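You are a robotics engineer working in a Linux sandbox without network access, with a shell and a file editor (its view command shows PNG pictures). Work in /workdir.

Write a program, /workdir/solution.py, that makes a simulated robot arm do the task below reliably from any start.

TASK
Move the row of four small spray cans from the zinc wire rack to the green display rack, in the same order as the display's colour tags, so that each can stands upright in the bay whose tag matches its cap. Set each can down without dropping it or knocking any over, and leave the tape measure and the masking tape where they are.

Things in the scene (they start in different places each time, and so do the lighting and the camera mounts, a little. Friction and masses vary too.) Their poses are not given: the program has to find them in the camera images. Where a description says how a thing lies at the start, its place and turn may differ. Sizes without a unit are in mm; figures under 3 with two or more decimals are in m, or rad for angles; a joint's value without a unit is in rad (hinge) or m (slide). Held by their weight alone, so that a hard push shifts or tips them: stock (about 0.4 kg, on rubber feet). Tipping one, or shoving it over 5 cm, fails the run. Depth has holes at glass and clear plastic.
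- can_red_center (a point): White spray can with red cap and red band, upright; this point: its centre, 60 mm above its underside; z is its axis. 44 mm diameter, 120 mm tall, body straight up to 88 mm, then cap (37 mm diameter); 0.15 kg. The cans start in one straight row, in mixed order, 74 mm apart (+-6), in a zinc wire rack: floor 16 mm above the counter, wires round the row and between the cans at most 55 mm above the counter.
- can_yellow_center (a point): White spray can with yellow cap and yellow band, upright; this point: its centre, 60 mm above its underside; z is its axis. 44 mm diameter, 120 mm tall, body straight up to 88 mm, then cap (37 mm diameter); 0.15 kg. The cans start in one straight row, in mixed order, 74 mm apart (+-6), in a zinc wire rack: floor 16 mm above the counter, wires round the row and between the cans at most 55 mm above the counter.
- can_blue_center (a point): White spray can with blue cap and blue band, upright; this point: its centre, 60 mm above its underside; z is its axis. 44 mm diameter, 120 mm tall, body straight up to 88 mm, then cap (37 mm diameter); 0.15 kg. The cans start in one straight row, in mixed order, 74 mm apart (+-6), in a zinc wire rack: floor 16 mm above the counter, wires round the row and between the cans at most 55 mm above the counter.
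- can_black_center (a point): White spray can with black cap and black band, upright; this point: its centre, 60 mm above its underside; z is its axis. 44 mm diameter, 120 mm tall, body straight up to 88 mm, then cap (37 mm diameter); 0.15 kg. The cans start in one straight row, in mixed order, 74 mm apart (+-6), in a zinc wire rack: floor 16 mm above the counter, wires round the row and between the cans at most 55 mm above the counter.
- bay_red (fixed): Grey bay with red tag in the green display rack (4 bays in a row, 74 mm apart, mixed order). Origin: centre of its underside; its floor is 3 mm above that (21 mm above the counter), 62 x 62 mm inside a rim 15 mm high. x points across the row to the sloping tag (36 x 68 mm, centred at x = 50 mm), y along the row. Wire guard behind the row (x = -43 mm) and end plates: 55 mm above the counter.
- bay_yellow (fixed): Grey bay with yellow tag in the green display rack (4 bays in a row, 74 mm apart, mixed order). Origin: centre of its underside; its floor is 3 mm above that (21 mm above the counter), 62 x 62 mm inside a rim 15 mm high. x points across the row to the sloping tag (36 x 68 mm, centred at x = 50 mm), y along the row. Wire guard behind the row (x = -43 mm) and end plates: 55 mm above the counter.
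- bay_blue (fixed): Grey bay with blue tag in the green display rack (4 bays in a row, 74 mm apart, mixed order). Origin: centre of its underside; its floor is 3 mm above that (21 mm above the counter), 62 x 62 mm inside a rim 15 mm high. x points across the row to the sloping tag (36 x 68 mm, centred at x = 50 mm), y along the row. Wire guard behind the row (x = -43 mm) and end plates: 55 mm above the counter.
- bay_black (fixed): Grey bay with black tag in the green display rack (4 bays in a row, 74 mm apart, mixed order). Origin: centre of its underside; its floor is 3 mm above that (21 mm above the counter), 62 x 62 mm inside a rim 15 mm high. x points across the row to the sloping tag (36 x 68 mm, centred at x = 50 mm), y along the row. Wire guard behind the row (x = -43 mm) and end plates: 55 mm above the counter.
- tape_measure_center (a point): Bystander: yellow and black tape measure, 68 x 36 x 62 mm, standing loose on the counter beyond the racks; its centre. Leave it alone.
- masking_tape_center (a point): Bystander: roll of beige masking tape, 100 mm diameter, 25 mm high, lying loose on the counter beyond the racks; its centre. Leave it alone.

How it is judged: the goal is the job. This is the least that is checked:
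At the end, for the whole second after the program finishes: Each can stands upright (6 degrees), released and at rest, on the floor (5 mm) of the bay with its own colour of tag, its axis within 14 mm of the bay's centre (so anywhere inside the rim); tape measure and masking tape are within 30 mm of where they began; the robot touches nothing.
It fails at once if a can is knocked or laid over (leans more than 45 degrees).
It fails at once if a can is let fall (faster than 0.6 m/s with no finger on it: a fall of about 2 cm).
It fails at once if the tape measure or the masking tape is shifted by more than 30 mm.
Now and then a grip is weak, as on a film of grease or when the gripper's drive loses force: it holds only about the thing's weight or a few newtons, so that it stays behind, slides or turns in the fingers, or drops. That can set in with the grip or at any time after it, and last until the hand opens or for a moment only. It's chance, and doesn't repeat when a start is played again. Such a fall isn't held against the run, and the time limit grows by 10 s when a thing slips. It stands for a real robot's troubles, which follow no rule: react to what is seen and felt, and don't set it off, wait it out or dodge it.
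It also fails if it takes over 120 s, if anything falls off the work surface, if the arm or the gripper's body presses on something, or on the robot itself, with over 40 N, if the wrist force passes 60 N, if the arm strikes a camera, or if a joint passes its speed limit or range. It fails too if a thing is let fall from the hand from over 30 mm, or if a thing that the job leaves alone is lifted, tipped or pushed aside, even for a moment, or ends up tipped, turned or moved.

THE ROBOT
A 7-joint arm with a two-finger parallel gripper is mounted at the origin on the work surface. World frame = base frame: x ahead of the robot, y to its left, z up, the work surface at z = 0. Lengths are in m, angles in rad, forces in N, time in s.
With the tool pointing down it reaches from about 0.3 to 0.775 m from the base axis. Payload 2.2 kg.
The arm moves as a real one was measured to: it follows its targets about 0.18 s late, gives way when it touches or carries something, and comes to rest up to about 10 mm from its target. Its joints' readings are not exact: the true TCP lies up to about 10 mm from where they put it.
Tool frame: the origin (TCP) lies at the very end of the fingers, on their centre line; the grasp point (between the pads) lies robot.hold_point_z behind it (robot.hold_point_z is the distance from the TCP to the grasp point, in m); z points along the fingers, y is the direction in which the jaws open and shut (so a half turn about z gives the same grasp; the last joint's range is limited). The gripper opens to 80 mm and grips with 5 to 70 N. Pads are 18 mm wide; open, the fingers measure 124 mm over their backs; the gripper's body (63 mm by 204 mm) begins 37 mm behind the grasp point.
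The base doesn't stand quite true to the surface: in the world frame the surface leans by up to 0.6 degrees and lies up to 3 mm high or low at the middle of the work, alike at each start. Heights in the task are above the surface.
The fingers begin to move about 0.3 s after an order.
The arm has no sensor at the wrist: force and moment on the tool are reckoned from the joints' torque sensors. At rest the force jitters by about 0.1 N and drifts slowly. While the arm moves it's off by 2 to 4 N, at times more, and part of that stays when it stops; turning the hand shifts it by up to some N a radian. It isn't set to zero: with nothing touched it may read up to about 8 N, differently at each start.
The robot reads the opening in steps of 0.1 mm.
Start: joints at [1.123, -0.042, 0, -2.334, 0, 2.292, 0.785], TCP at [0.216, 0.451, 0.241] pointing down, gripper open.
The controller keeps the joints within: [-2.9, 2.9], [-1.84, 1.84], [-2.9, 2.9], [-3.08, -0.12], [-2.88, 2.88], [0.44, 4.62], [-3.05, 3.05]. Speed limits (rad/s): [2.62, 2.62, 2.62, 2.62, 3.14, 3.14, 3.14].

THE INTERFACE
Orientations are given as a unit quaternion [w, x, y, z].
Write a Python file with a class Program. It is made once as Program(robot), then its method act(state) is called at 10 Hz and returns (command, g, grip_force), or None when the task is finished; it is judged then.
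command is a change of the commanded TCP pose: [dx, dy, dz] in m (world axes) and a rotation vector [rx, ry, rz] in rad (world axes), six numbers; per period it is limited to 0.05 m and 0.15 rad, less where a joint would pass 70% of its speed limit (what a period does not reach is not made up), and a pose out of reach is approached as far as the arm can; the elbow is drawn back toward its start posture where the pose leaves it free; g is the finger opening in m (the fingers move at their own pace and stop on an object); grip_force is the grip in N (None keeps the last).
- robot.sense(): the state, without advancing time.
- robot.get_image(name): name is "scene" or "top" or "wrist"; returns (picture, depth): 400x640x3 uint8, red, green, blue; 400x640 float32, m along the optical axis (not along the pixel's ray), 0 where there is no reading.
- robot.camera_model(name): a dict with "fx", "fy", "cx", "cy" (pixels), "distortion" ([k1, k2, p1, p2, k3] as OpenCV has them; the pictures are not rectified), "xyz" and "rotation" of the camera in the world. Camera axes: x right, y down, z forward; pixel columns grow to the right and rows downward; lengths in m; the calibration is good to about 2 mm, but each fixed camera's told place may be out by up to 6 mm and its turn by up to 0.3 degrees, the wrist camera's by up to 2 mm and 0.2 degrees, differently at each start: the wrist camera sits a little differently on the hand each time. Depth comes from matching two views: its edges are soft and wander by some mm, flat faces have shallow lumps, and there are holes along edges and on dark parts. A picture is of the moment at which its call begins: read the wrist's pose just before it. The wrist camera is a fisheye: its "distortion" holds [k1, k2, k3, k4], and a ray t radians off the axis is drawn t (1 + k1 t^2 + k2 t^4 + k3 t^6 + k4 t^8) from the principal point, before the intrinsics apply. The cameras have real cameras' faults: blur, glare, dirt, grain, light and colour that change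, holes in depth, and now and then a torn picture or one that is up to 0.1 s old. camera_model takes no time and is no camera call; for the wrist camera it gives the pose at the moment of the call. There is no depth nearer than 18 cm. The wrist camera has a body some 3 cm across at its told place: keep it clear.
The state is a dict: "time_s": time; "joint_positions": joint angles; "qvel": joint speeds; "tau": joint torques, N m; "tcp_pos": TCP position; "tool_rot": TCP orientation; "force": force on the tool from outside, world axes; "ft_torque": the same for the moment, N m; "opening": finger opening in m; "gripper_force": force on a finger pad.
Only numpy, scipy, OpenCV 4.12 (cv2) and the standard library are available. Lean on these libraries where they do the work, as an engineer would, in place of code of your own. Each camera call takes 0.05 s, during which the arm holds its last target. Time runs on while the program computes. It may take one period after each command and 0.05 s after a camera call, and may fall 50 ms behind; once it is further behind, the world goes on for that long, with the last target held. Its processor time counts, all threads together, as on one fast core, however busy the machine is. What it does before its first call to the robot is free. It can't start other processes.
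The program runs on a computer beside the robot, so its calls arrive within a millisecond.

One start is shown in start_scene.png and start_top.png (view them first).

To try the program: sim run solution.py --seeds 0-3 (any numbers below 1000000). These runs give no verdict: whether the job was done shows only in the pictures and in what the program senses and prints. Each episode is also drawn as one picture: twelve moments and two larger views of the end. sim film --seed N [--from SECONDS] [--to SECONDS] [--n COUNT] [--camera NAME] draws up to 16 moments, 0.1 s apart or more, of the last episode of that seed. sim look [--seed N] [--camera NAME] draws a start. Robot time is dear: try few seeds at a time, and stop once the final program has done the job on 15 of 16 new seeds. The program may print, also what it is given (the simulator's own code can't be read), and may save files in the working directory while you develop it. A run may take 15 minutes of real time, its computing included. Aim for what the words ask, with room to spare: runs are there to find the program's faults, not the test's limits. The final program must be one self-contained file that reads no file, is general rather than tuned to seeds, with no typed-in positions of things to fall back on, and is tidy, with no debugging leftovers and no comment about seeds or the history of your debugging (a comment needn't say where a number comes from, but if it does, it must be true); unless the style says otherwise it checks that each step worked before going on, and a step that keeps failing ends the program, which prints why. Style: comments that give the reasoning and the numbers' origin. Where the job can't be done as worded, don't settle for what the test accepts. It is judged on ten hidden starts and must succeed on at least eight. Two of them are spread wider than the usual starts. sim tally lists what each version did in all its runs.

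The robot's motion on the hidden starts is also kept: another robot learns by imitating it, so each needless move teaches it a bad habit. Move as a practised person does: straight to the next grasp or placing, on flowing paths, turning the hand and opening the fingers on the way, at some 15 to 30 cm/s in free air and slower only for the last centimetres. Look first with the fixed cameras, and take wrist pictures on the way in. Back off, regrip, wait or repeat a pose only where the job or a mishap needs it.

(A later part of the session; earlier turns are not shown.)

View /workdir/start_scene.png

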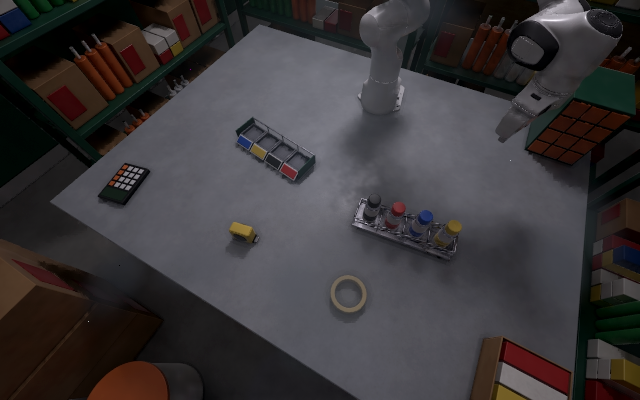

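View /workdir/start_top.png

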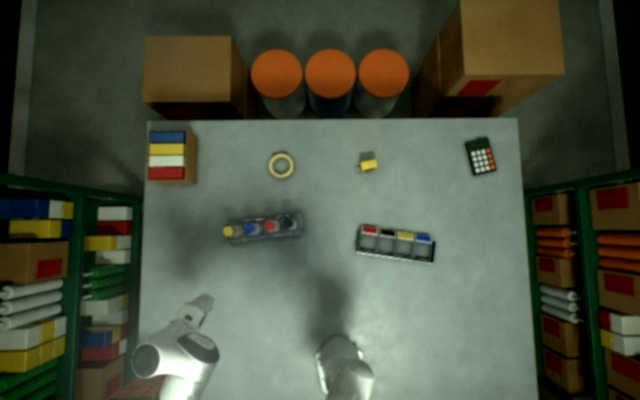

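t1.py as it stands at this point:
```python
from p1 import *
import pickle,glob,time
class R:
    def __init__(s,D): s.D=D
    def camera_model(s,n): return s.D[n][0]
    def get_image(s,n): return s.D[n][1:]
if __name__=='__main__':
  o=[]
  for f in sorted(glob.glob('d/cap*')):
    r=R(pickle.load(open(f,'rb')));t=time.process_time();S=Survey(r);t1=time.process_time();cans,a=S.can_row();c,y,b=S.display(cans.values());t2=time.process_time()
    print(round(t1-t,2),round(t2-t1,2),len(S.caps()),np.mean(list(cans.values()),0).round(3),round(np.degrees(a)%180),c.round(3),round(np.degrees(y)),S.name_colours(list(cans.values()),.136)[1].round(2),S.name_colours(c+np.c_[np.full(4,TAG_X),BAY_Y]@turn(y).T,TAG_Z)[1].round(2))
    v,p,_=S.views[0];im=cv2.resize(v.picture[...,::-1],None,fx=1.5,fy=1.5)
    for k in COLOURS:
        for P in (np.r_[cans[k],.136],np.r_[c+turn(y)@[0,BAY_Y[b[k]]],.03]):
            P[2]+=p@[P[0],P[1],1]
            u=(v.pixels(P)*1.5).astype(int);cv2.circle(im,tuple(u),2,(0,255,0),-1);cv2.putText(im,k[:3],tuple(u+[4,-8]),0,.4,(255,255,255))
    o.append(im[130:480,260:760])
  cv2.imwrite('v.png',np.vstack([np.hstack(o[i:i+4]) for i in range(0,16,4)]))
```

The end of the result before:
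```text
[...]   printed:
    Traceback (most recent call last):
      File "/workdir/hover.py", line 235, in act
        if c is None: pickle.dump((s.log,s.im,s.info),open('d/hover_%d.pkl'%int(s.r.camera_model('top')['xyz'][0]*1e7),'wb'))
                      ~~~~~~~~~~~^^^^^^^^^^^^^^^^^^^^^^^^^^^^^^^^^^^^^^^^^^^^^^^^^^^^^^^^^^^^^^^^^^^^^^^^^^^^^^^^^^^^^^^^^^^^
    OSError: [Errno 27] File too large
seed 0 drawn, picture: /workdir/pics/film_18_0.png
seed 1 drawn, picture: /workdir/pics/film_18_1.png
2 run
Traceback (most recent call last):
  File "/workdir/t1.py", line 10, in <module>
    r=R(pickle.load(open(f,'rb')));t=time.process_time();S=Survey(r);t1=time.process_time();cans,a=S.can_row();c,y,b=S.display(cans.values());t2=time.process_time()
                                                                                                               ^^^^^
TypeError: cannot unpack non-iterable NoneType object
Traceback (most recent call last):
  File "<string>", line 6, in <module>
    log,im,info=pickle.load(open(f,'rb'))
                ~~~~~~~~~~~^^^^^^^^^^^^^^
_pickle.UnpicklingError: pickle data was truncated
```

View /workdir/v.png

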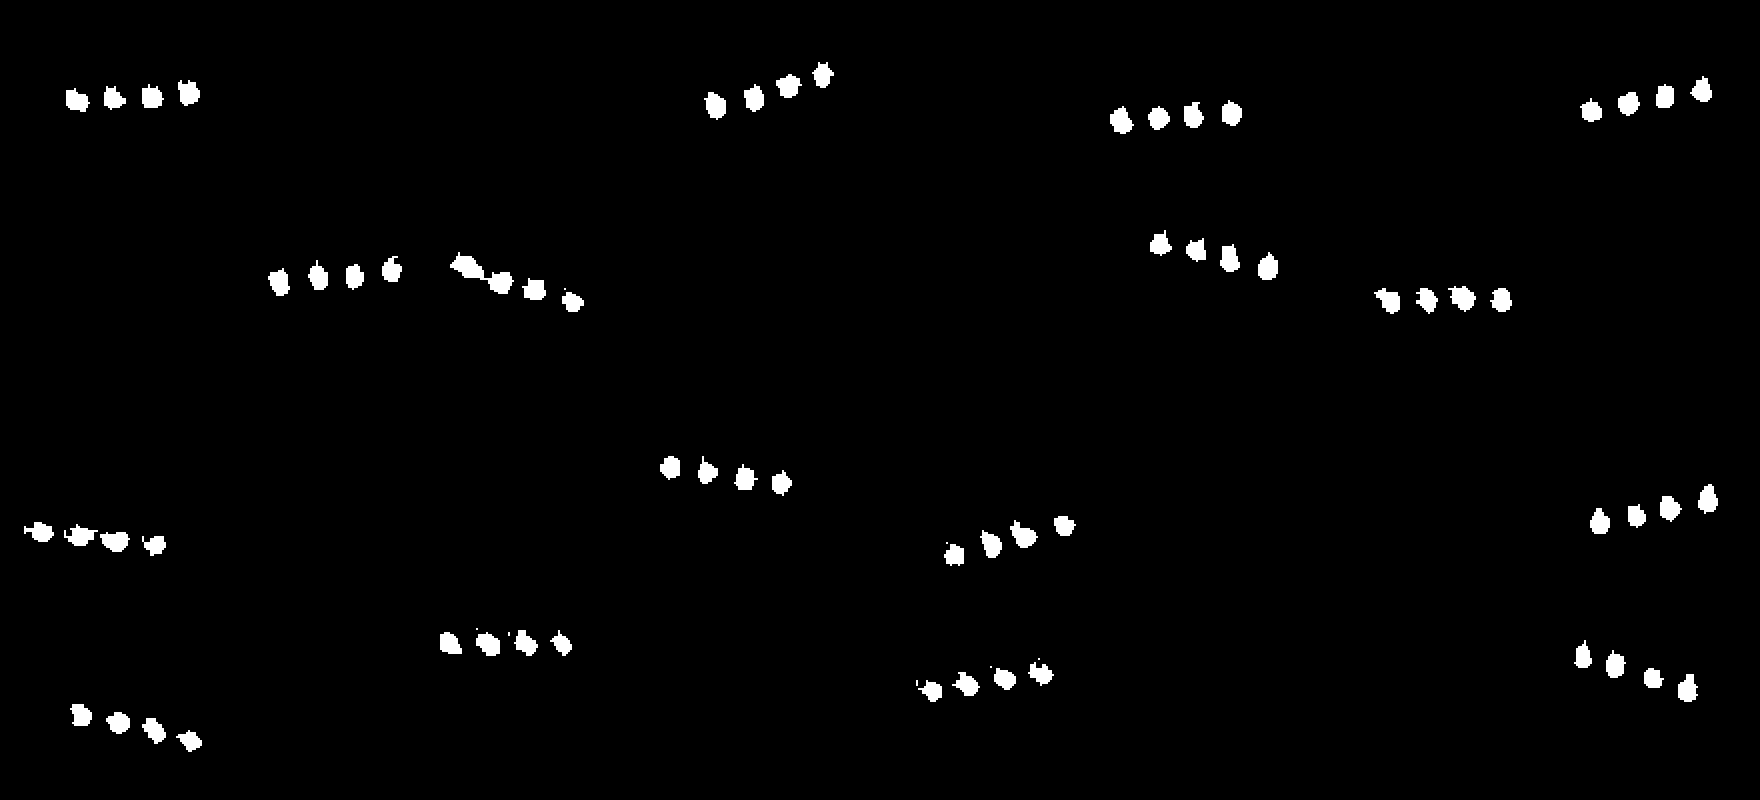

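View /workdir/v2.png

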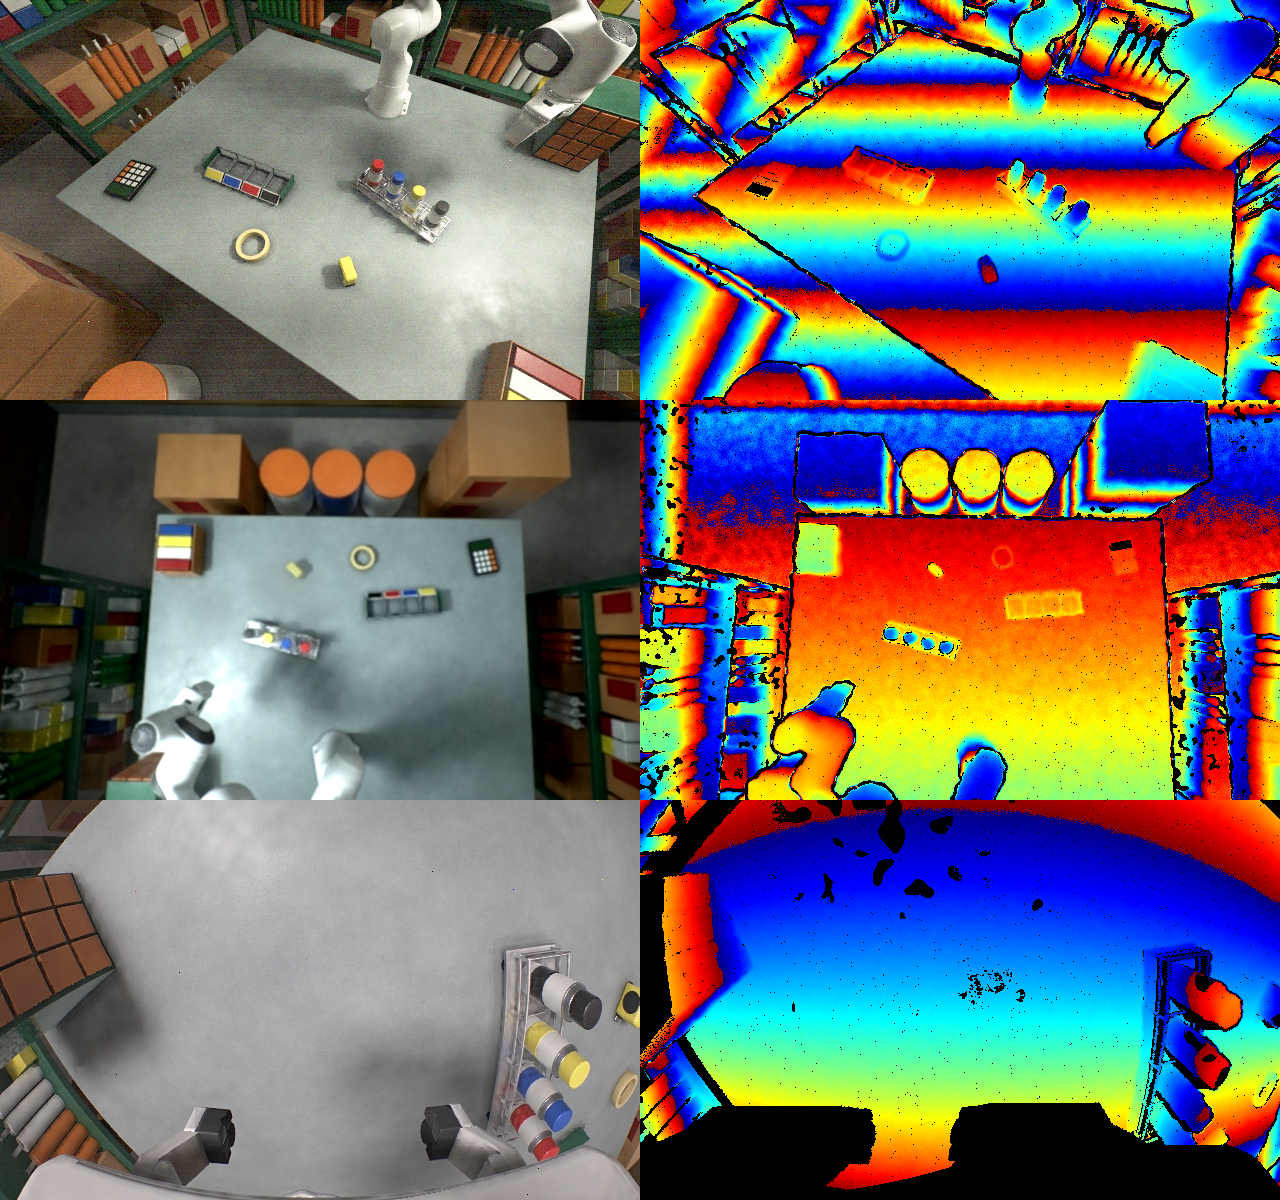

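```bash
cd /workdir; ls -la d/hover*; cat > salv.py <<'E'
from t1 import *
np.set_printoptions(suppress=True,linewidth=200)
o=[]
for k,f in enumerate(sorted(glob.glob('d/hover*'))):
    u=pickle._Unpickler(open(f,'rb'))
    try: u.load()
    except Exception as e: pass
    T=[v for v in u.memo.values() if isinstance(v,tuple)]
    log=[v for v in T if len(v)==4 and isinstance(v[0],dict) and 'time_s' in v[0]]
    im=[v for v in T if len(v)==3 and isinstance(v[0],str) and isinstance(v[2],dict)]
    print(len(log),len(im))
    pickle.dump((log,im),open(f'd/h{k}.pkl','wb'))
    o+=[i[2]['wrist'][1][...,::-1] for i in im if i[0]=='s']
for st,q,y,t in log:
    e=(rotation(st['tool_rot'])*(Rotation.from_euler('z',y)*Rotation.from_euler('x',np.pi)).inv()).as_rotvec()
    print('%.2f %.2f'%(st['time_s'],t),(q*1e3).round(),((st['tcp_pos']-q)*1e3).round(1),np.degrees(e).round(1),st['force'].round(1))
while len(o)%3:o.append(o[0]*0)
cv2.imwrite('v2.png',np.vstack([np.hstack(o[i:i+3]) for i in range(0,len(o),3)]))
o=[]
for f in ('d/cap_5046036.pkl','d/cap_4753993.pkl'):
    S=Survey(R(pickle.load(open(f,'rb'))))
    o.append(np.hstack([v.picture[...,::-1] for v,_,_ in S.views]+[cv2.cvtColor(cv2.resize(S.occupied(.012,.06)*255,(640,400)),8)]))
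cv2.imwrite('v.png',np.vstack(o))
E
python3 salv.py
```

```text
-rw-r--r-- 1 agent agent 67108864 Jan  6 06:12 d/hover_4753993.pkl
-rw-r--r-- 1 agent agent 67108864 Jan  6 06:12 d/hover_4760091.pkl
250 37
194 37
0.00 0.20 [218. 450. 242.] [-1.7  0.8  0.2] [ 0.1 -0.  -0.1] [ 2.5  3.3 -5.5]
0.30 0.30 [223. 448. 241.] [-6.7  3.2  0.6] [ 0.1 -0.  -0.4] [ 2.4  3.2 -5.5]
0.40 0.40 [231. 444. 241.] [-14.3   6.8   1.3] [ 0.1 -0.  -0.8] [ 2.3  3.3 -5.2]
0.50 0.50 [242. 439. 240.] [-23.   11.    2.3] [ 0.1 -0.  -1.6] [ 1.8  3.2 -6.2]
0.60 0.60 [254. 433. 239.] [-31.   14.7   3.4] [ 0.1 -0.  -2.6] [ 1.5  3.6 -6.7]
0.70 0.70 [269. 426. 237.] [-37.5  17.5   4.7] [ 0.1  0.  -3.2] [ 0.9  4.1 -6.4]
0.80 0.80 [284. 419. 236.] [-42.3  19.1   6. ] [ 0.1  0.  -3.7] [ 1.3  4.9 -5.7]
0.90 0.90 [301. 411. 234.] [-46.2  19.6   6.6] [ 0.   0.1 -4.1] [ 1.8  4.4 -6. ]
1.00 1.00 [319. 402. 233.] [-49.7  19.1   6.7] [-0.1  0.2 -4.4] [ 2.   4.4 -6.3]
1.10 1.10 [337. 394. 231.] [-52.5  18.2   6.4] [-0.1  0.3 -4.5] [ 1.4  3.7 -6.2]
1.20 1.20 [355. 385. 229.] [-54.2  17.5   6.3] [-0.1  0.2 -4.6] [ 2.1  4.5 -6.3]
1.30 1.30 [372. 377. 228.] [-54.6  16.9   6.5] [-0.1  0.2 -4.6] [ 0.6  3.6 -5. ]
1.40 1.40 [389. 369. 226.] [-53.9  16.1   6.7] [-0.1  0.1 -4.6] [ 1.4  5.4 -7. ]
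1.50 1.50 [405. 361. 225.] [-52.   14.9   6.7] [-0.2 -0.  -4.4] [ 1.3  4.7 -6.2]
1.60 1.60 [419. 354. 223.] [-49.1  13.2   6.5] [-0.3 -0.2 -4.2] [ 1.5  5.  -6.7]
1.70 1.70 [432. 348. 222.] [-45.   11.1   6.2] [-0.4 -0.3 -3.9] [ 0.4  3.6 -6.2]
1.80 1.80 [442. 343. 221.] [-39.8   8.6   5.6] [-0.5 -0.5 -3.5] [ 1.8  3.3 -6.3]
1.90 1.90 [450. 340. 221.] [-33.6   5.8   4.9] [-0.6 -0.7 -3.1] [ 1.8  3.6 -6.5]
2.00 2.00 [455. 337. 220.] [-26.4   2.7   4. ] [-0.7 -0.8 -2.6] [ 1.3  4.5 -7.1]
2.10 2.10 [457. 336. 220.] [-18.2  -0.7   2.9] [-0.7 -0.9 -2.1] [ 0.5  3.8 -7.2]
2.20 2.20 [457. 336. 220.] [-10.5  -3.7   1.8] [-0.7 -1.  -1.7] [ 0.9  4.7 -6.6]
2.30 2.30 [457. 336. 220.] [-5.6 -5.6  1. ] [-0.7 -1.  -1.4] [-0.3  4.8 -6.3]
2.40 2.40 [457. 336. 220.] [-3.2 -6.2  0.6] [-0.7 -1.  -1.3] [ 0.2  4.2 -7.1]
2.50 2.50 [457. 336. 220.] [-2.8 -5.8  0.5] [-0.7 -1.  -1.2] [ 0.3  3.8 -7.1]
2.60 2.60 [457. 336. 220.] [-3.1 -5.   0.6] [-0.7 -1.  -1.1] [ 0.7  3.9 -6.8]
2.70 2.70 [457. 336. 220.] [-3.3 -4.5  0.7] [-0.6 -1.  -1.1] [ 0.9  3.8 -6.9]
2.80 2.80 [457. 336. 220.] [-3.4 -4.3  0.7] [-0.6 -1.  -1.1] [ 1.   3.6 -6.9]
2.90 2.90 [457. 336. 220.] [-3.4 -4.3  0.6] [-0.6 -1.  -1.1] [ 1.1  3.5 -6.8]
3.00 3.10 [457. 336. 214.] [-3.4 -4.3  6.8] [-0.5 -0.9 -1.1] [ 1.1  3.5 -6.9]
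3.20 3.20 [457. 336. 199.] [-3.4 -4.3 21.6] [-0.5 -0.9 -1.1] [ 1.3  3.5 -6.7]
3.30 3.35 [457. 336. 181.] [-3.6 -4.4 38. ] [-0.6 -0.8 -1.1] [ 1.   3.8 -6. ]
3.45 3.45 [457. 336. 166.] [-3.4 -4.3 43.4] [-0.9 -0.5 -1.1] [-0.2  3.7 -4.9]
3.55 3.55 [457. 336. 160.] [-1.9 -3.4 38.9] [-1.  -0.5 -1. ] [-0.1  4.6 -5.5]
3.65 3.65 [457. 336. 160.] [-0.3 -2.3 24.6] [-1.2 -0.5 -1. ] [ 0.9  3.9 -6.6]
3.75 3.75 [457. 336. 160.] [ 0.6 -1.8 10.6] [-1.3 -0.4 -1. ] [ 0.7  4.5 -8.1]
3.85 3.85 [457. 336. 160.] [ 0.9 -1.7  1.6] [-1.5 -0.3 -1. ] [ 0.6  3.  -6.3]
3.95 3.95 [457. 336. 160.] [ 1.1 -1.7 -1. ] [-1.5 -0.3 -1. ] [ 0.4  3.6 -6.2]
4.05 4.05 [457. 336. 160.] [ 1.2 -1.6 -1. ] [-1.4 -0.3 -1. ] [ 0.4  4.  -5.6]
4.15 4.15 [457. 336. 160.] [ 1.3 -1.5 -1. ] [-1.4 -0.3 -1. ] [ 0.3  4.3 -5.4]
4.25 4.25 [457. 336. 160.] [ 1.3 -1.4 -1. ] [-1.3 -0.2 -1. ] [ 0.7  4.1 -5.5]
4.35 4.35 [457. 336. 160.] [ 1.2 -1.4 -1.1] [-1.3 -0.2 -1. ] [ 0.5  3.9 -5.8]
4.45 4.50 [457. 336. 155.] [ 1.2 -1.3  3.6] [-1.3 -0.2 -1. ] [ 0.6  4.  -6.1]
4.60 4.60 [457. 336. 144.] [ 1.1 -1.2 14.7] [-1.2 -0.1 -1. ] [ 0.6  3.9 -5.8]
4.70 4.70 [457. 336. 131.] [ 1.3 -1.  28. ] [-1.1 -0.2 -1. ] [ 0.3  4.  -5.2]
4.80 4.80 [457. 336. 120.] [ 1.6 -0.6 36.5] [-1.  -0.3 -1. ] [ 0.4  4.  -5.2]
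4.90 4.90 [457. 336. 115.] [ 1.6 -0.6 33.1] [-1.  -0.3 -1. ] [ 0.7  4.  -5.6]
5.00 5.00 [457. 336. 115.] [ 1.3 -0.9 20.8] [-1.1 -0.3 -1. ] [-0.   3.6 -6.5]
5.10 5.10 [457. 336. 115.] [ 1.  -1.1  9.1] [-1.2 -0.2 -0.9] [ 0.4  3.5 -6.2]
5.20 5.20 [457. 336. 115.] [ 0.8 -1.4  1.8] [-1.3 -0.1 -0.9] [-0.2  2.9 -6. ]
5.30 5.30 [457. 336. 115.] [ 0.8 -1.4 -0.2] [-1.2 -0.1 -0.9] [ 0.6  3.2 -5.8]
5.40 5.40 [457. 336. 115.] [ 0.9 -1.3 -0.2] [-1.2 -0.1 -1. ] [ 0.3  3.3 -5.3]
5.50 5.50 [457. 336. 115.] [ 1.  -1.2 -0.2] [-1.1 -0.1 -1. ] [ 0.3  3.1 -5.5]
5.60 5.60 [457. 336. 115.] [ 1.  -1.1 -0.2] [-1.1 -0.1 -1. ] [ 0.2  2.9 -5.5]
5.70 5.70 [457. 336. 115.] [ 0.9 -1.1 -0.2] [-1.1 -0.1 -1. ] [ 0.3  3.1 -5.5]
5.80 5.85 [457. 336. 122.] [ 0.9 -1.  -7. ] [-1.1 -0.1 -1. ] [ 0.4  3.1 -5.6]
5.95 5.95 [457. 336. 138.] [  0.9  -1.  -23.1] [-1.  -0.1 -1. ] [ 0.6  3.  -5.6]
6.05 6.05 [457. 336. 157.] [  1.   -0.8 -41.7] [-1.  -0.1 -1. ] [ 0.3  3.2 -6.5]
6.15 6.15 [457. 336. 173.] [  2.1   0.1 -52.5] [-0.7 -0.4 -1. ] [ 1.5  4.1 -7.6]
6.25 6.25 [457. 336. 180.] [  2.6   0.7 -46.9] [-0.5 -0.5 -1. ] [ 0.9  3.8 -7.9]
6.35 6.35 [457. 336. 180.] [  2.8   1.2 -29.1] [-0.3 -0.5 -1.1] [ 1.7  4.4 -6. ]
6.45 6.45 [457. 336. 180.] [  2.5   1.3 -12.1] [-0.1 -0.6 -1.1] [ 1.   4.2 -5. ]
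6.55 6.55 [457. 336. 180.] [ 1.9  1.1 -1.9] [ 0.1 -0.7 -1.1] [ 0.5  3.6 -5.2]
6.65 6.65 [457. 336. 180.] [1.6 0.9 0.9] [ 0.1 -0.7 -1.1] [ 0.6  4.  -5.6]
6.75 6.75 [457. 336. 180.] [1.4 0.8 0.8] [ 0.1 -0.7 -1.1] [ 0.7  4.6 -6.1]
6.85 6.85 [457. 336. 180.] [1.3 0.7 0.7] [ 0.1 -0.6 -1.1] [ 0.6  4.5 -6.4]
6.95 6.95 [457. 336. 180.] [1.2 0.8 0.7] [ 0.1 -0.6 -1.1] [ 0.4  4.7 -6.2]
7.05 7.05 [457. 336. 180.] [1.2 0.8 0.7] [ 0.1 -0.6 -1.1] [ 0.4  4.5 -6.3]
7.15 7.25 [456. 334. 180.] [1.7 3.2 0.7] [ 0.1 -0.6 -1.1] [ 0.3  4.6 -6.4]
7.35 7.35 [455. 327. 180.] [ 3.2 10.1  0.7] [ 0.1 -0.6 -1.1] [ 0.6  4.9 -6.3]
7.45 7.50 [452. 316. 180.] [ 5.9 20.3  0.7] [ 0.1 -0.6 -1.2] [ 0.8  4.3 -6.6]
7.60 7.60 [449. 303. 180.] [10.2 30.8 -0.2] [ 0.  -0.5 -1.4] [ 1.9  5.3 -6. ]
7.70 7.75 [446. 286. 180.] [14.  42.1 -2.2] [-0.2 -0.2 -1.5] [ 2.   5.8 -6.4]
7.85 7.85 [442. 268. 180.] [16.1 46.4 -4.7] [-0.5  0.4 -1.5] [ 2.1  4.4 -5.8]
7.95 8.00 [437. 248. 180.] [18.5 54.9 -4.9] [-0.7  0.6 -1.5] [ 0.9  4.8 -6.1]
8.10 8.10 [433. 228. 180.] [19.6 53.5 -4.4] [-0.7  0.7 -1.6] [ 2.   5.2 -6.1]
8.20 8.25 [428. 208. 180.] [21.2 59.1 -3.9] [-0.7  0.8 -1.6] [ 1.1  4.3 -5.4]
8.35 8.35 [424. 189. 180.] [20.6 53.5 -3.9] [-0.6  0.9 -1.7] [ 1.   3.  -5.6]
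8.45 8.50 [420. 170. 180.] [21.1 56.2 -3.8] [-0.6  1.  -1.8] [ 1.3  5.1 -5.4]
8.60 8.60 [417. 154. 180.] [19.  47.7 -3.9] [-0.4  1.1 -1.9] [ 1.4  3.  -6.7]
8.70 8.75 [413. 140. 180.] [18.5 47.1 -3.7] [-0.3  1.1 -1.9] [ 0.7  4.6 -5.5]
8.85 8.85 [411. 129. 180.] [15.7 35.9 -3.7] [-0.3  1.2 -1.9] [ 1.   4.3 -5.7]
8.95 9.00 [410. 123. 180.] [14.1 31.2 -3.5] [-0.2  1.2 -1.9] [-0.1  3.3 -5.7]
9.10 9.10 [409. 120. 180.] [10.6 18.4 -3.3] [-0.2  1.1 -1.9] [ 0.3  3.2 -6.5]
9.20 9.20 [409. 120. 180.] [ 8.5 11.8 -3.1] [-0.2  1.1 -1.8] [ 1.1  3.3 -5.3]
9.30 9.30 [409. 120. 180.] [ 6.8  7.5 -2.9] [-0.1  1.1 -1.8] [ 1.1  3.6 -4.9]
9.40 9.40 [409. 120. 180.] [ 5.9  5.4 -2.8] [-0.1  1.1 -1.8] [ 1.5  4.  -5.9]
9.50 9.50 [409. 120. 180.] [ 5.5  4.6 -2.7] [-0.   1.  -1.7] [ 1.4  4.  -6.3]
9.60 9.60 [409. 120. 180.] [ 5.5  4.2 -2.7] [-0.   1.  -1.7] [ 1.3  3.8 -6. ]
9.70 9.70 [409. 120. 180.] [ 5.5  4.  -2.8] [-0.   1.  -1.7] [ 1.2  3.5 -5.9]
9.80 9.80 [409. 120. 180.] [ 5.5  4.  -2.8] [-0.1  1.  -1.7] [ 1.3  3.6 -6. ]
9.90 9.90 [409. 120. 180.] [ 5.5  4.  -2.7] [-0.1  1.  -1.6] [ 1.3  3.5 -5.8]
10.00 10.10 [410. 119. 180.] [ 4.7  5.4 -3.1] [-0.1  1.  -1.7] [ 1.3  3.2 -5.8]
10.20 10.20 [412. 115. 182.] [ 2.4  9.3 -4.3] [-0.1  1.  -1.9] [ 1.2  3.4 -5.7]
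10.30 10.35 [416. 108. 183.] [-1.2 15.1 -6.1] [-0.1  1.  -2.3] [ 1.4  3.5 -5.6]
10.45 10.45 [421. 100. 186.] [-5.1 20.3 -8.3] [-0.1  1.  -2.6] [ 1.   4.6 -6.1]
10.55 10.60 [427.  89. 189.] [ -9.9  27.1 -10.8] [-0.1  0.9 -3. ] [ 0.4  4.9 -5.9]
10.70 10.70 [434.  77. 192.] [-14.1  30.4 -12.8] [ 0.   0.7 -3.3] [ 1.5  4.5 -5.4]
10.80 10.85 [442.  63. 196.] [-19.5  37.1 -15.3] [ 0.1  0.5 -3.7] [ 0.3  4.7 -5.7]
10.95 10.95 [451.  48. 201.] [-20.4  37.8 -15.7] [ 0.3 -0.  -3.9] [ 1.   4.4 -7.2]
11.05 11.10 [460.  33. 205.] [-24.3  43.7 -17. ] [ 0.5 -0.2 -4.3] [ 0.6  4.3 -6.6]
11.20 11.20 [470.  16. 210.] [-24.6  42.4 -14.5] [ 0.6 -0.5 -4.3] [ 0.1  4.2 -7.1]
11.30 11.35 [480.  -1. 215.] [-28.7  47.7 -14.3] [ 0.6 -0.6 -4.6] [-0.8  4.6 -6.4]
11.45 11.45 [490. -18. 220.] [-28.7  44.8 -10.7] [ 0.7 -0.9 -4.5] [ 0.6  3.9 -6.4]
11.55 11.60 [500. -35. 225.] [-32.1  49.2 -11.1] [ 0.6 -1.  -4.7] [ 0.2  5.2 -6.2]
11.70 11.70 [510. -52. 230.] [-30.3  44.6  -9.5] [ 0.4 -1.1 -4.4] [ 0.9  3.8 -6.1]
11.80 11.85 [519. -69. 235.] [-32.5  47.7 -10.7] [ 0.2 -1.1 -4.5] [ 1.2  4.9 -6.6]
11.95 11.95 [529. -85. 239.] [-29.7  41.5  -9.2] [-0.2 -1.1 -4.1] [ 1.5  3.9 -6.3]
12.05 12.10 [537. -99. 244.] [-31.1  43.1  -9.9] [-0.5 -1.  -4.1] [-0.6  4.1 -6.8]
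12.20 12.20 [ 545. -113.  248.] [-27.7  36.2  -7.9] [-0.9 -0.9 -3.6] [-0.1  4.3 -6.2]
12.30 12.35 [ 552. -125.  251.] [-28.2  36.8  -8.2] [-1.  -0.9 -3.6] [-1.1  5.  -6.4]
12.45 12.45 [ 558. -136.  254.] [-24.2  29.9  -6.2] [-1.  -0.8 -3.2] [-0.1  3.9 -6.5]
12.55 12.60 [ 563. -144.  257.] [-23.4  28.6  -6. ] [-1.1 -0.8 -3.1] [ 0.3  4.3 -5.7]
12.70 12.70 [ 567. -151.  258.] [-18.9  20.6  -3.9] [-1.1 -0.7 -2.6] [ 0.   4.  -6.1]
12.80 12.85 [ 570. -155.  260.] [-16.9  16.9  -3.2] [-1.2 -0.6 -2.4] [ 0.9  5.  -6.4]
12.95 12.95 [ 570. -156.  260.] [-12.1   8.3  -1.2] [-1.2 -0.5 -1.9] [-0.1  2.4 -5.7]
13.05 13.05 [ 570. -156.  260.] [-9.3  4.1 -0.2] [-1.3 -0.4 -1.6] [ 0.5  3.1 -5.7]
13.15 13.15 [ 570. -156.  260.] [-7.3  1.7  0.3] [-1.3 -0.4 -1.4] [ 0.3  3.5 -5.7]
13.25 13.25 [ 570. -156.  260.] [-6.   0.8  0.4] [-1.2 -0.4 -1.2] [-0.5  3.2 -5.9]
13.35 13.35 [ 570. -156.  260.] [-5.2  0.9  0.3] [-1.2 -0.3 -1.2] [-1.1  2.9 -5.6]
13.45 13.45 [ 570. -156.  260.] [-4.9  1.4  0.2] [-1.1 -0.3 -1.2] [-1.7  3.4 -5.6]
13.55 13.55 [ 570. -156.  260.] [-4.7  1.7  0.2] [-1.  -0.4 -1.1] [-1.7  3.6 -5.8]
13.65 13.65 [ 570. -156.  260.] [-4.6  1.8  0.2] [-1.  -0.4 -1.1] [-1.6  3.2 -6. ]
13.75 13.75 [ 570. -156.  260.] [-4.5  1.9  0.1] [-0.9 -0.4 -1.1] [-1.3  3.1 -5.9]
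13.85 13.90 [ 570. -156.  254.] [-4.5  1.9  5.6] [-0.8 -0.4 -1.1] [-1.3  3.2 -5.7]
14.00 14.00 [ 570. -156.  240.] [-4.4  2.  19.8] [-0.8 -0.4 -1.1] [-1.4  3.5 -5.4]
14.10 14.10 [ 570. -156.  221.] [-4.5  2.1 38.1] [-0.7 -0.3 -1.1] [-1.6  3.5 -4.6]
14.20 14.20 [ 570. -156.  199.] [-4.7  2.2 54.2] [-0.6  0.1 -1.1] [-1.4  3.4 -4.6]
14.30 14.30 [ 570. -156.  180.] [-2.9  1.5 62.4] [-0.7  0.3 -1.1] [-1.   3.3 -4.3]
14.40 14.40 [ 570. -156.  166.] [-1.1  0.8 58.1] [-0.9  0.5 -1.1] [ 0.4  2.1 -4.5]
14.50 14.50 [ 570. -156.  160.] [-0.3  0.3 41.3] [-1.   0.7 -1. ] [-0.6  4.1 -4.8]
14.60 14.60 [ 570. -156.  160.] [-0.   0.1 20.3] [-1.1  0.9 -1. ] [ 0.   3.  -7.1]
14.70 14.70 [ 570. -156.  160.] [ 0.1 -0.1  5.3] [-1.2  1.1 -0.9] [-0.4  3.9 -7.6]
14.80 14.80 [ 570. -156.  160.] [ 0.4 -0.4 -1.3] [-1.1  1.1 -0.9] [-0.1  3.5 -6.9]
14.90 14.90 [ 570. -156.  160.] [ 0.7 -0.5 -1.9] [-1.1  1.1 -1. ] [-0.2  3.3 -5.5]
15.00 15.00 [ 570. -156.  160.] [ 0.9 -0.5 -1.9] [-1.  1. -1.] [-0.2  3.4 -5.8]
15.10 15.10 [ 570. -156.  160.] [ 1.  -0.5 -2. ] [-1.   0.9 -1. ] [-0.1  3.5 -5.6]
15.20 15.20 [ 570. -156.  160.] [ 1.1 -0.3 -2. ] [-0.9  0.9 -1. ] [-0.5  3.  -5.4]
15.30 15.30 [ 570. -156.  160.] [ 1.2 -0.2 -2.1] [-0.8  0.9 -1. ] [-0.2  2.9 -5.5]
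15.40 15.50 [ 571. -159.  160.] [ 1.   2.4 -2.6] [-0.7  0.9 -1. ] [-0.5  2.9 -5.8]
15.60 15.60 [ 571. -166.  162.] [ 0.4  9.6 -4. ] [-0.6  0.8 -1. ] [-0.6  2.6 -5.6]
15.70 15.75 [ 572. -177.  164.] [-0.7 19.8 -6. ] [-0.6  0.8 -1.1] [ 0.1  3.8 -5.6]
15.85 15.85 [ 573. -191.  166.] [-3.3 29.  -8.5] [-0.6  0.8 -1.2] [-1.3  4.1 -6. ]
15.95 16.00 [ 575. -208.  169.] [ -5.5  39.5 -10.6] [-0.6  0.7 -1.3] [-0.8  5.6 -6.4]
16.10 16.10 [ 576. -226.  173.] [-6.7 42.8 -9.4] [-0.8  0.1 -1.3] [-0.4  4.5 -6.3]
16.20 16.25 [ 578. -246.  176.] [-8.5 51.2 -9. ] [-0.9 -0.2 -1.3] [-0.2  3.9 -6.2]
16.35 16.35 [ 580. -267.  180.] [-10.3  50.6  -5.8] [-1.  -0.3 -1.4] [-2.4  3.2 -5.1]
16.45 16.50 [ 582. -287.  184.] [-11.6  57.   -5.9] [-1.  -0.3 -1.3] [ 0.8  4.5 -6.5]
16.60 16.60 [ 584. -307.  187.] [-12.   52.2  -4.7] [-1.1 -0.3 -1.3] [-0.4  4.6 -5.9]
16.70 16.75 [ 585. -326.  191.] [-12.7  55.2  -5.5] [-1.2 -0.2 -1.3] [-1.5  5.  -6.4]
16.85 16.85 [ 587. -343.  194.] [-12.4  47.   -4.2] [-1.3 -0.1 -1.3] [-0.6  4.1 -5.2]
16.95 17.00 [ 588. -357.  196.] [-12.5  46.4  -4.3] [-1.3  0.  -1.3] [-0.7  2.7 -7.1]
17.10 17.10 [ 589. -368.  198.] [-11.5  35.7  -2.4] [-1.3  0.1 -1.3] [ 0.   3.9 -5.7]
17.20 17.25 [ 589. -375.  200.] [-11.1  30.9  -1.7] [-1.3  0.1 -1.3] [-0.6  3.9 -6.7]
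17.35 17.35 [ 590. -377.  200.] [-9.7 17.7  0.3] [-1.3  0.2 -1.3] [-0.1  2.7 -6. ]
17.45 17.45 [ 590. -377.  200.] [-8.7 10.5  1.1] [-1.4  0.3 -1.3] [-1.3  1.6 -6.4]
17.55 17.55 [ 590. -377.  200.] [-7.8  5.5  1.6] [-1.4  0.4 -1.3] [-1.1  1.9 -7.3]
17.65 17.65 [ 590. -377.  200.] [-6.8  3.2  1.6] [-1.4  0.4 -1.3] [-1.6  2.1 -8.3]
17.75 17.75 [ 590. -377.  200.] [-5.8  2.9  1.3] [-1.3  0.4 -1.2] [-2.   3.4 -7.6]
17.85 17.85 [ 590. -377.  200.] [-4.9  3.5  1.2] [-1.2  0.3 -1.2] [-1.9  4.  -7.5]
17.95 17.95 [ 590. -377.  200.] [-4.4  3.9  1.2] [-1.1  0.3 -1.1] [-1.4  3.7 -7.1]
18.05 18.05 [ 590. -377.  200.] [-4.1  4.2  1.3] [-1.1  0.2 -1.1] [-0.9  3.6 -6.6]
18.15 18.15 [ 590. -377.  200.] [-4.   4.2  1.4] [-1.   0.2 -1.1] [-0.7  3.6 -6.6]
18.25 18.30 [ 590. -377.  200.] [-4.   4.2  1.8] [-0.9  0.1 -1.1] [-1.2  3.5 -6.7]
18.40 18.40 [ 590. -377.  198.] [-3.9  4.3  2.9] [-0.8  0.  -1.2] [-0.8  3.1 -6.8]
18.50 18.50 [ 590. -377.  197.] [-3.8  4.5  4.7] [-0.7  0.  -1.2] [-0.9  2.9 -6.3]
18.60 18.60 [ 590. -377.  194.] [-3.8  4.7  6.7] [-0.7  0.  -1.2] [-0.8  2.9 -6.1]
18.70 18.70 [ 590. -377.  191.] [-3.8  4.9  8.8] [-0.5  0.  -1.2] [-0.8  3.2 -6.4]
18.80 18.80 [ 590. -377.  188.] [-4.1  5.2 10.5] [-0.4  0.1 -1.2] [-1.   3.5 -6.4]
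18.90 18.90 [ 590. -377.  184.] [-4.4  5.6 12. ] [-0.3  0.3 -1.2] [ 0.4  2.6 -6.2]
19.00 19.00 [ 590. -377.  179.] [-4.9  6.  13.3] [-0.1  0.5 -1.2] [-0.1  2.3 -5.9]
19.10 19.10 [ 590. -377.  175.] [-5.1  6.2 14.5] [ 0.1  0.6 -1.2] [ 0.6  3.2 -5.4]
19.20 19.20 [ 590. -377.  170.] [-4.9  6.2 15.5] [ 0.1  0.6 -1.2] [-0.3  4.1 -5.6]
19.30 19.30 [ 590. -377.  165.] [-4.5  6.  16.1] [ 0.2  0.6 -1.2] [-0.7  4.  -6.2]
19.40 19.40 [ 590. -377.  160.] [-4.1  5.8 16.5] [ 0.2  0.6 -1.2] [-1.1  2.9 -6.4]
19.50 19.50 [ 590. -377.  155.] [-3.6  5.5 16.7] [ 0.2  0.6 -1.2] [-0.1  3.9 -5.8]
19.60 19.60 [ 590. -377.  150.] [-3.2  5.3 16.6] [ 0.3  0.6 -1.2] [ 0.7  4.8 -5.2]
19.70 19.70 [ 590. -377.  145.] [-2.9  5.2 16.5] [ 0.3  0.6 -1.2] [-0.1  3.8 -4.5]
19.80 19.80 [ 590. -377.  141.] [-2.5  5.  16.1] [ 0.3  0.5 -1.2] [ 0.   4.  -4.8]
19.90 19.90 [ 590. -377.  136.] [-2.2  4.8 15.6] [ 0.3  0.5 -1.2] [-0.2  3.8 -5.2]
20.00 20.00 [ 590. -377.  132.] [-2.   4.7 14.9] [ 0.3  0.5 -1.2] [-0.4  4.3 -4.7]
20.10 20.10 [ 590. -377.  129.] [-1.8  4.6 13.9] [ 0.4  0.5 -1.2] [-0.3  4.6 -5. ]
20.20 20.20 [ 590. -377.  126.] [-1.6  4.5 12.8] [ 0.4  0.5 -1.2] [-0.1  4.2 -5.3]
20.30 20.30 [ 590. -377.  123.] [-1.4  4.5 11.4] [ 0.4  0.5 -1.2] [-0.5  3.6 -5.4]
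20.40 20.40 [ 590. -377.  122.] [-1.3  4.5  9.9] [ 0.4  0.5 -1.2] [-0.2  2.7 -5.3]
20.50 20.50 [ 590. -377.  120.] [-1.2  4.5  8.2] [ 0.4  0.5 -1.2] [ 0.9  3.  -6. ]
20.60 20.60 [ 590. -377.  120.] [-1.2  4.4  6.3] [ 0.5  0.4 -1.2] [ 0.9  3.4 -5.6]
20.70 20.70 [ 590. -377.  120.] [-1.1  4.5  4.6] [ 0.5  0.4 -1.2] [ 0.9  3.6 -6.2]
20.80 20.80 [ 590. -377.  120.] [-1.1  4.5  3.7] [ 0.5  0.4 -1.2] [ 0.6  3.7 -5.6]
20.90 20.90 [ 590. -377.  120.] [-1.   4.5  3.4] [ 0.5  0.4 -1.2] [ 0.5  3.5 -5.5]
21.00 21.00 [ 590. -377.  120.] [-1.   4.5  3.4] [ 0.5  0.4 -1.2] [ 0.3  3.6 -5.4]
21.10 21.10 [ 590. -377.  120.] [-1.   4.5  3.4] [ 0.5  0.4 -1.2] [ 0.3  3.7 -5.2]
21.20 21.20 [ 590. -377.  120.] [-1.   4.5  3.4] [ 0.5  0.4 -1.2] [ 0.3  3.7 -5.3]
21.30 21.30 [ 590. -377.  120.] [-1.   4.5  3.4] [ 0.5  0.4 -1.1] [ 0.3  3.8 -5.3]
21.40 21.40 [ 590. -377.  120.] [-1.   4.4  3.4] [ 0.5  0.4 -1.1] [ 0.4  3.8 -5.2]
```

View /workdir/v.png

View /workdir/v2.png

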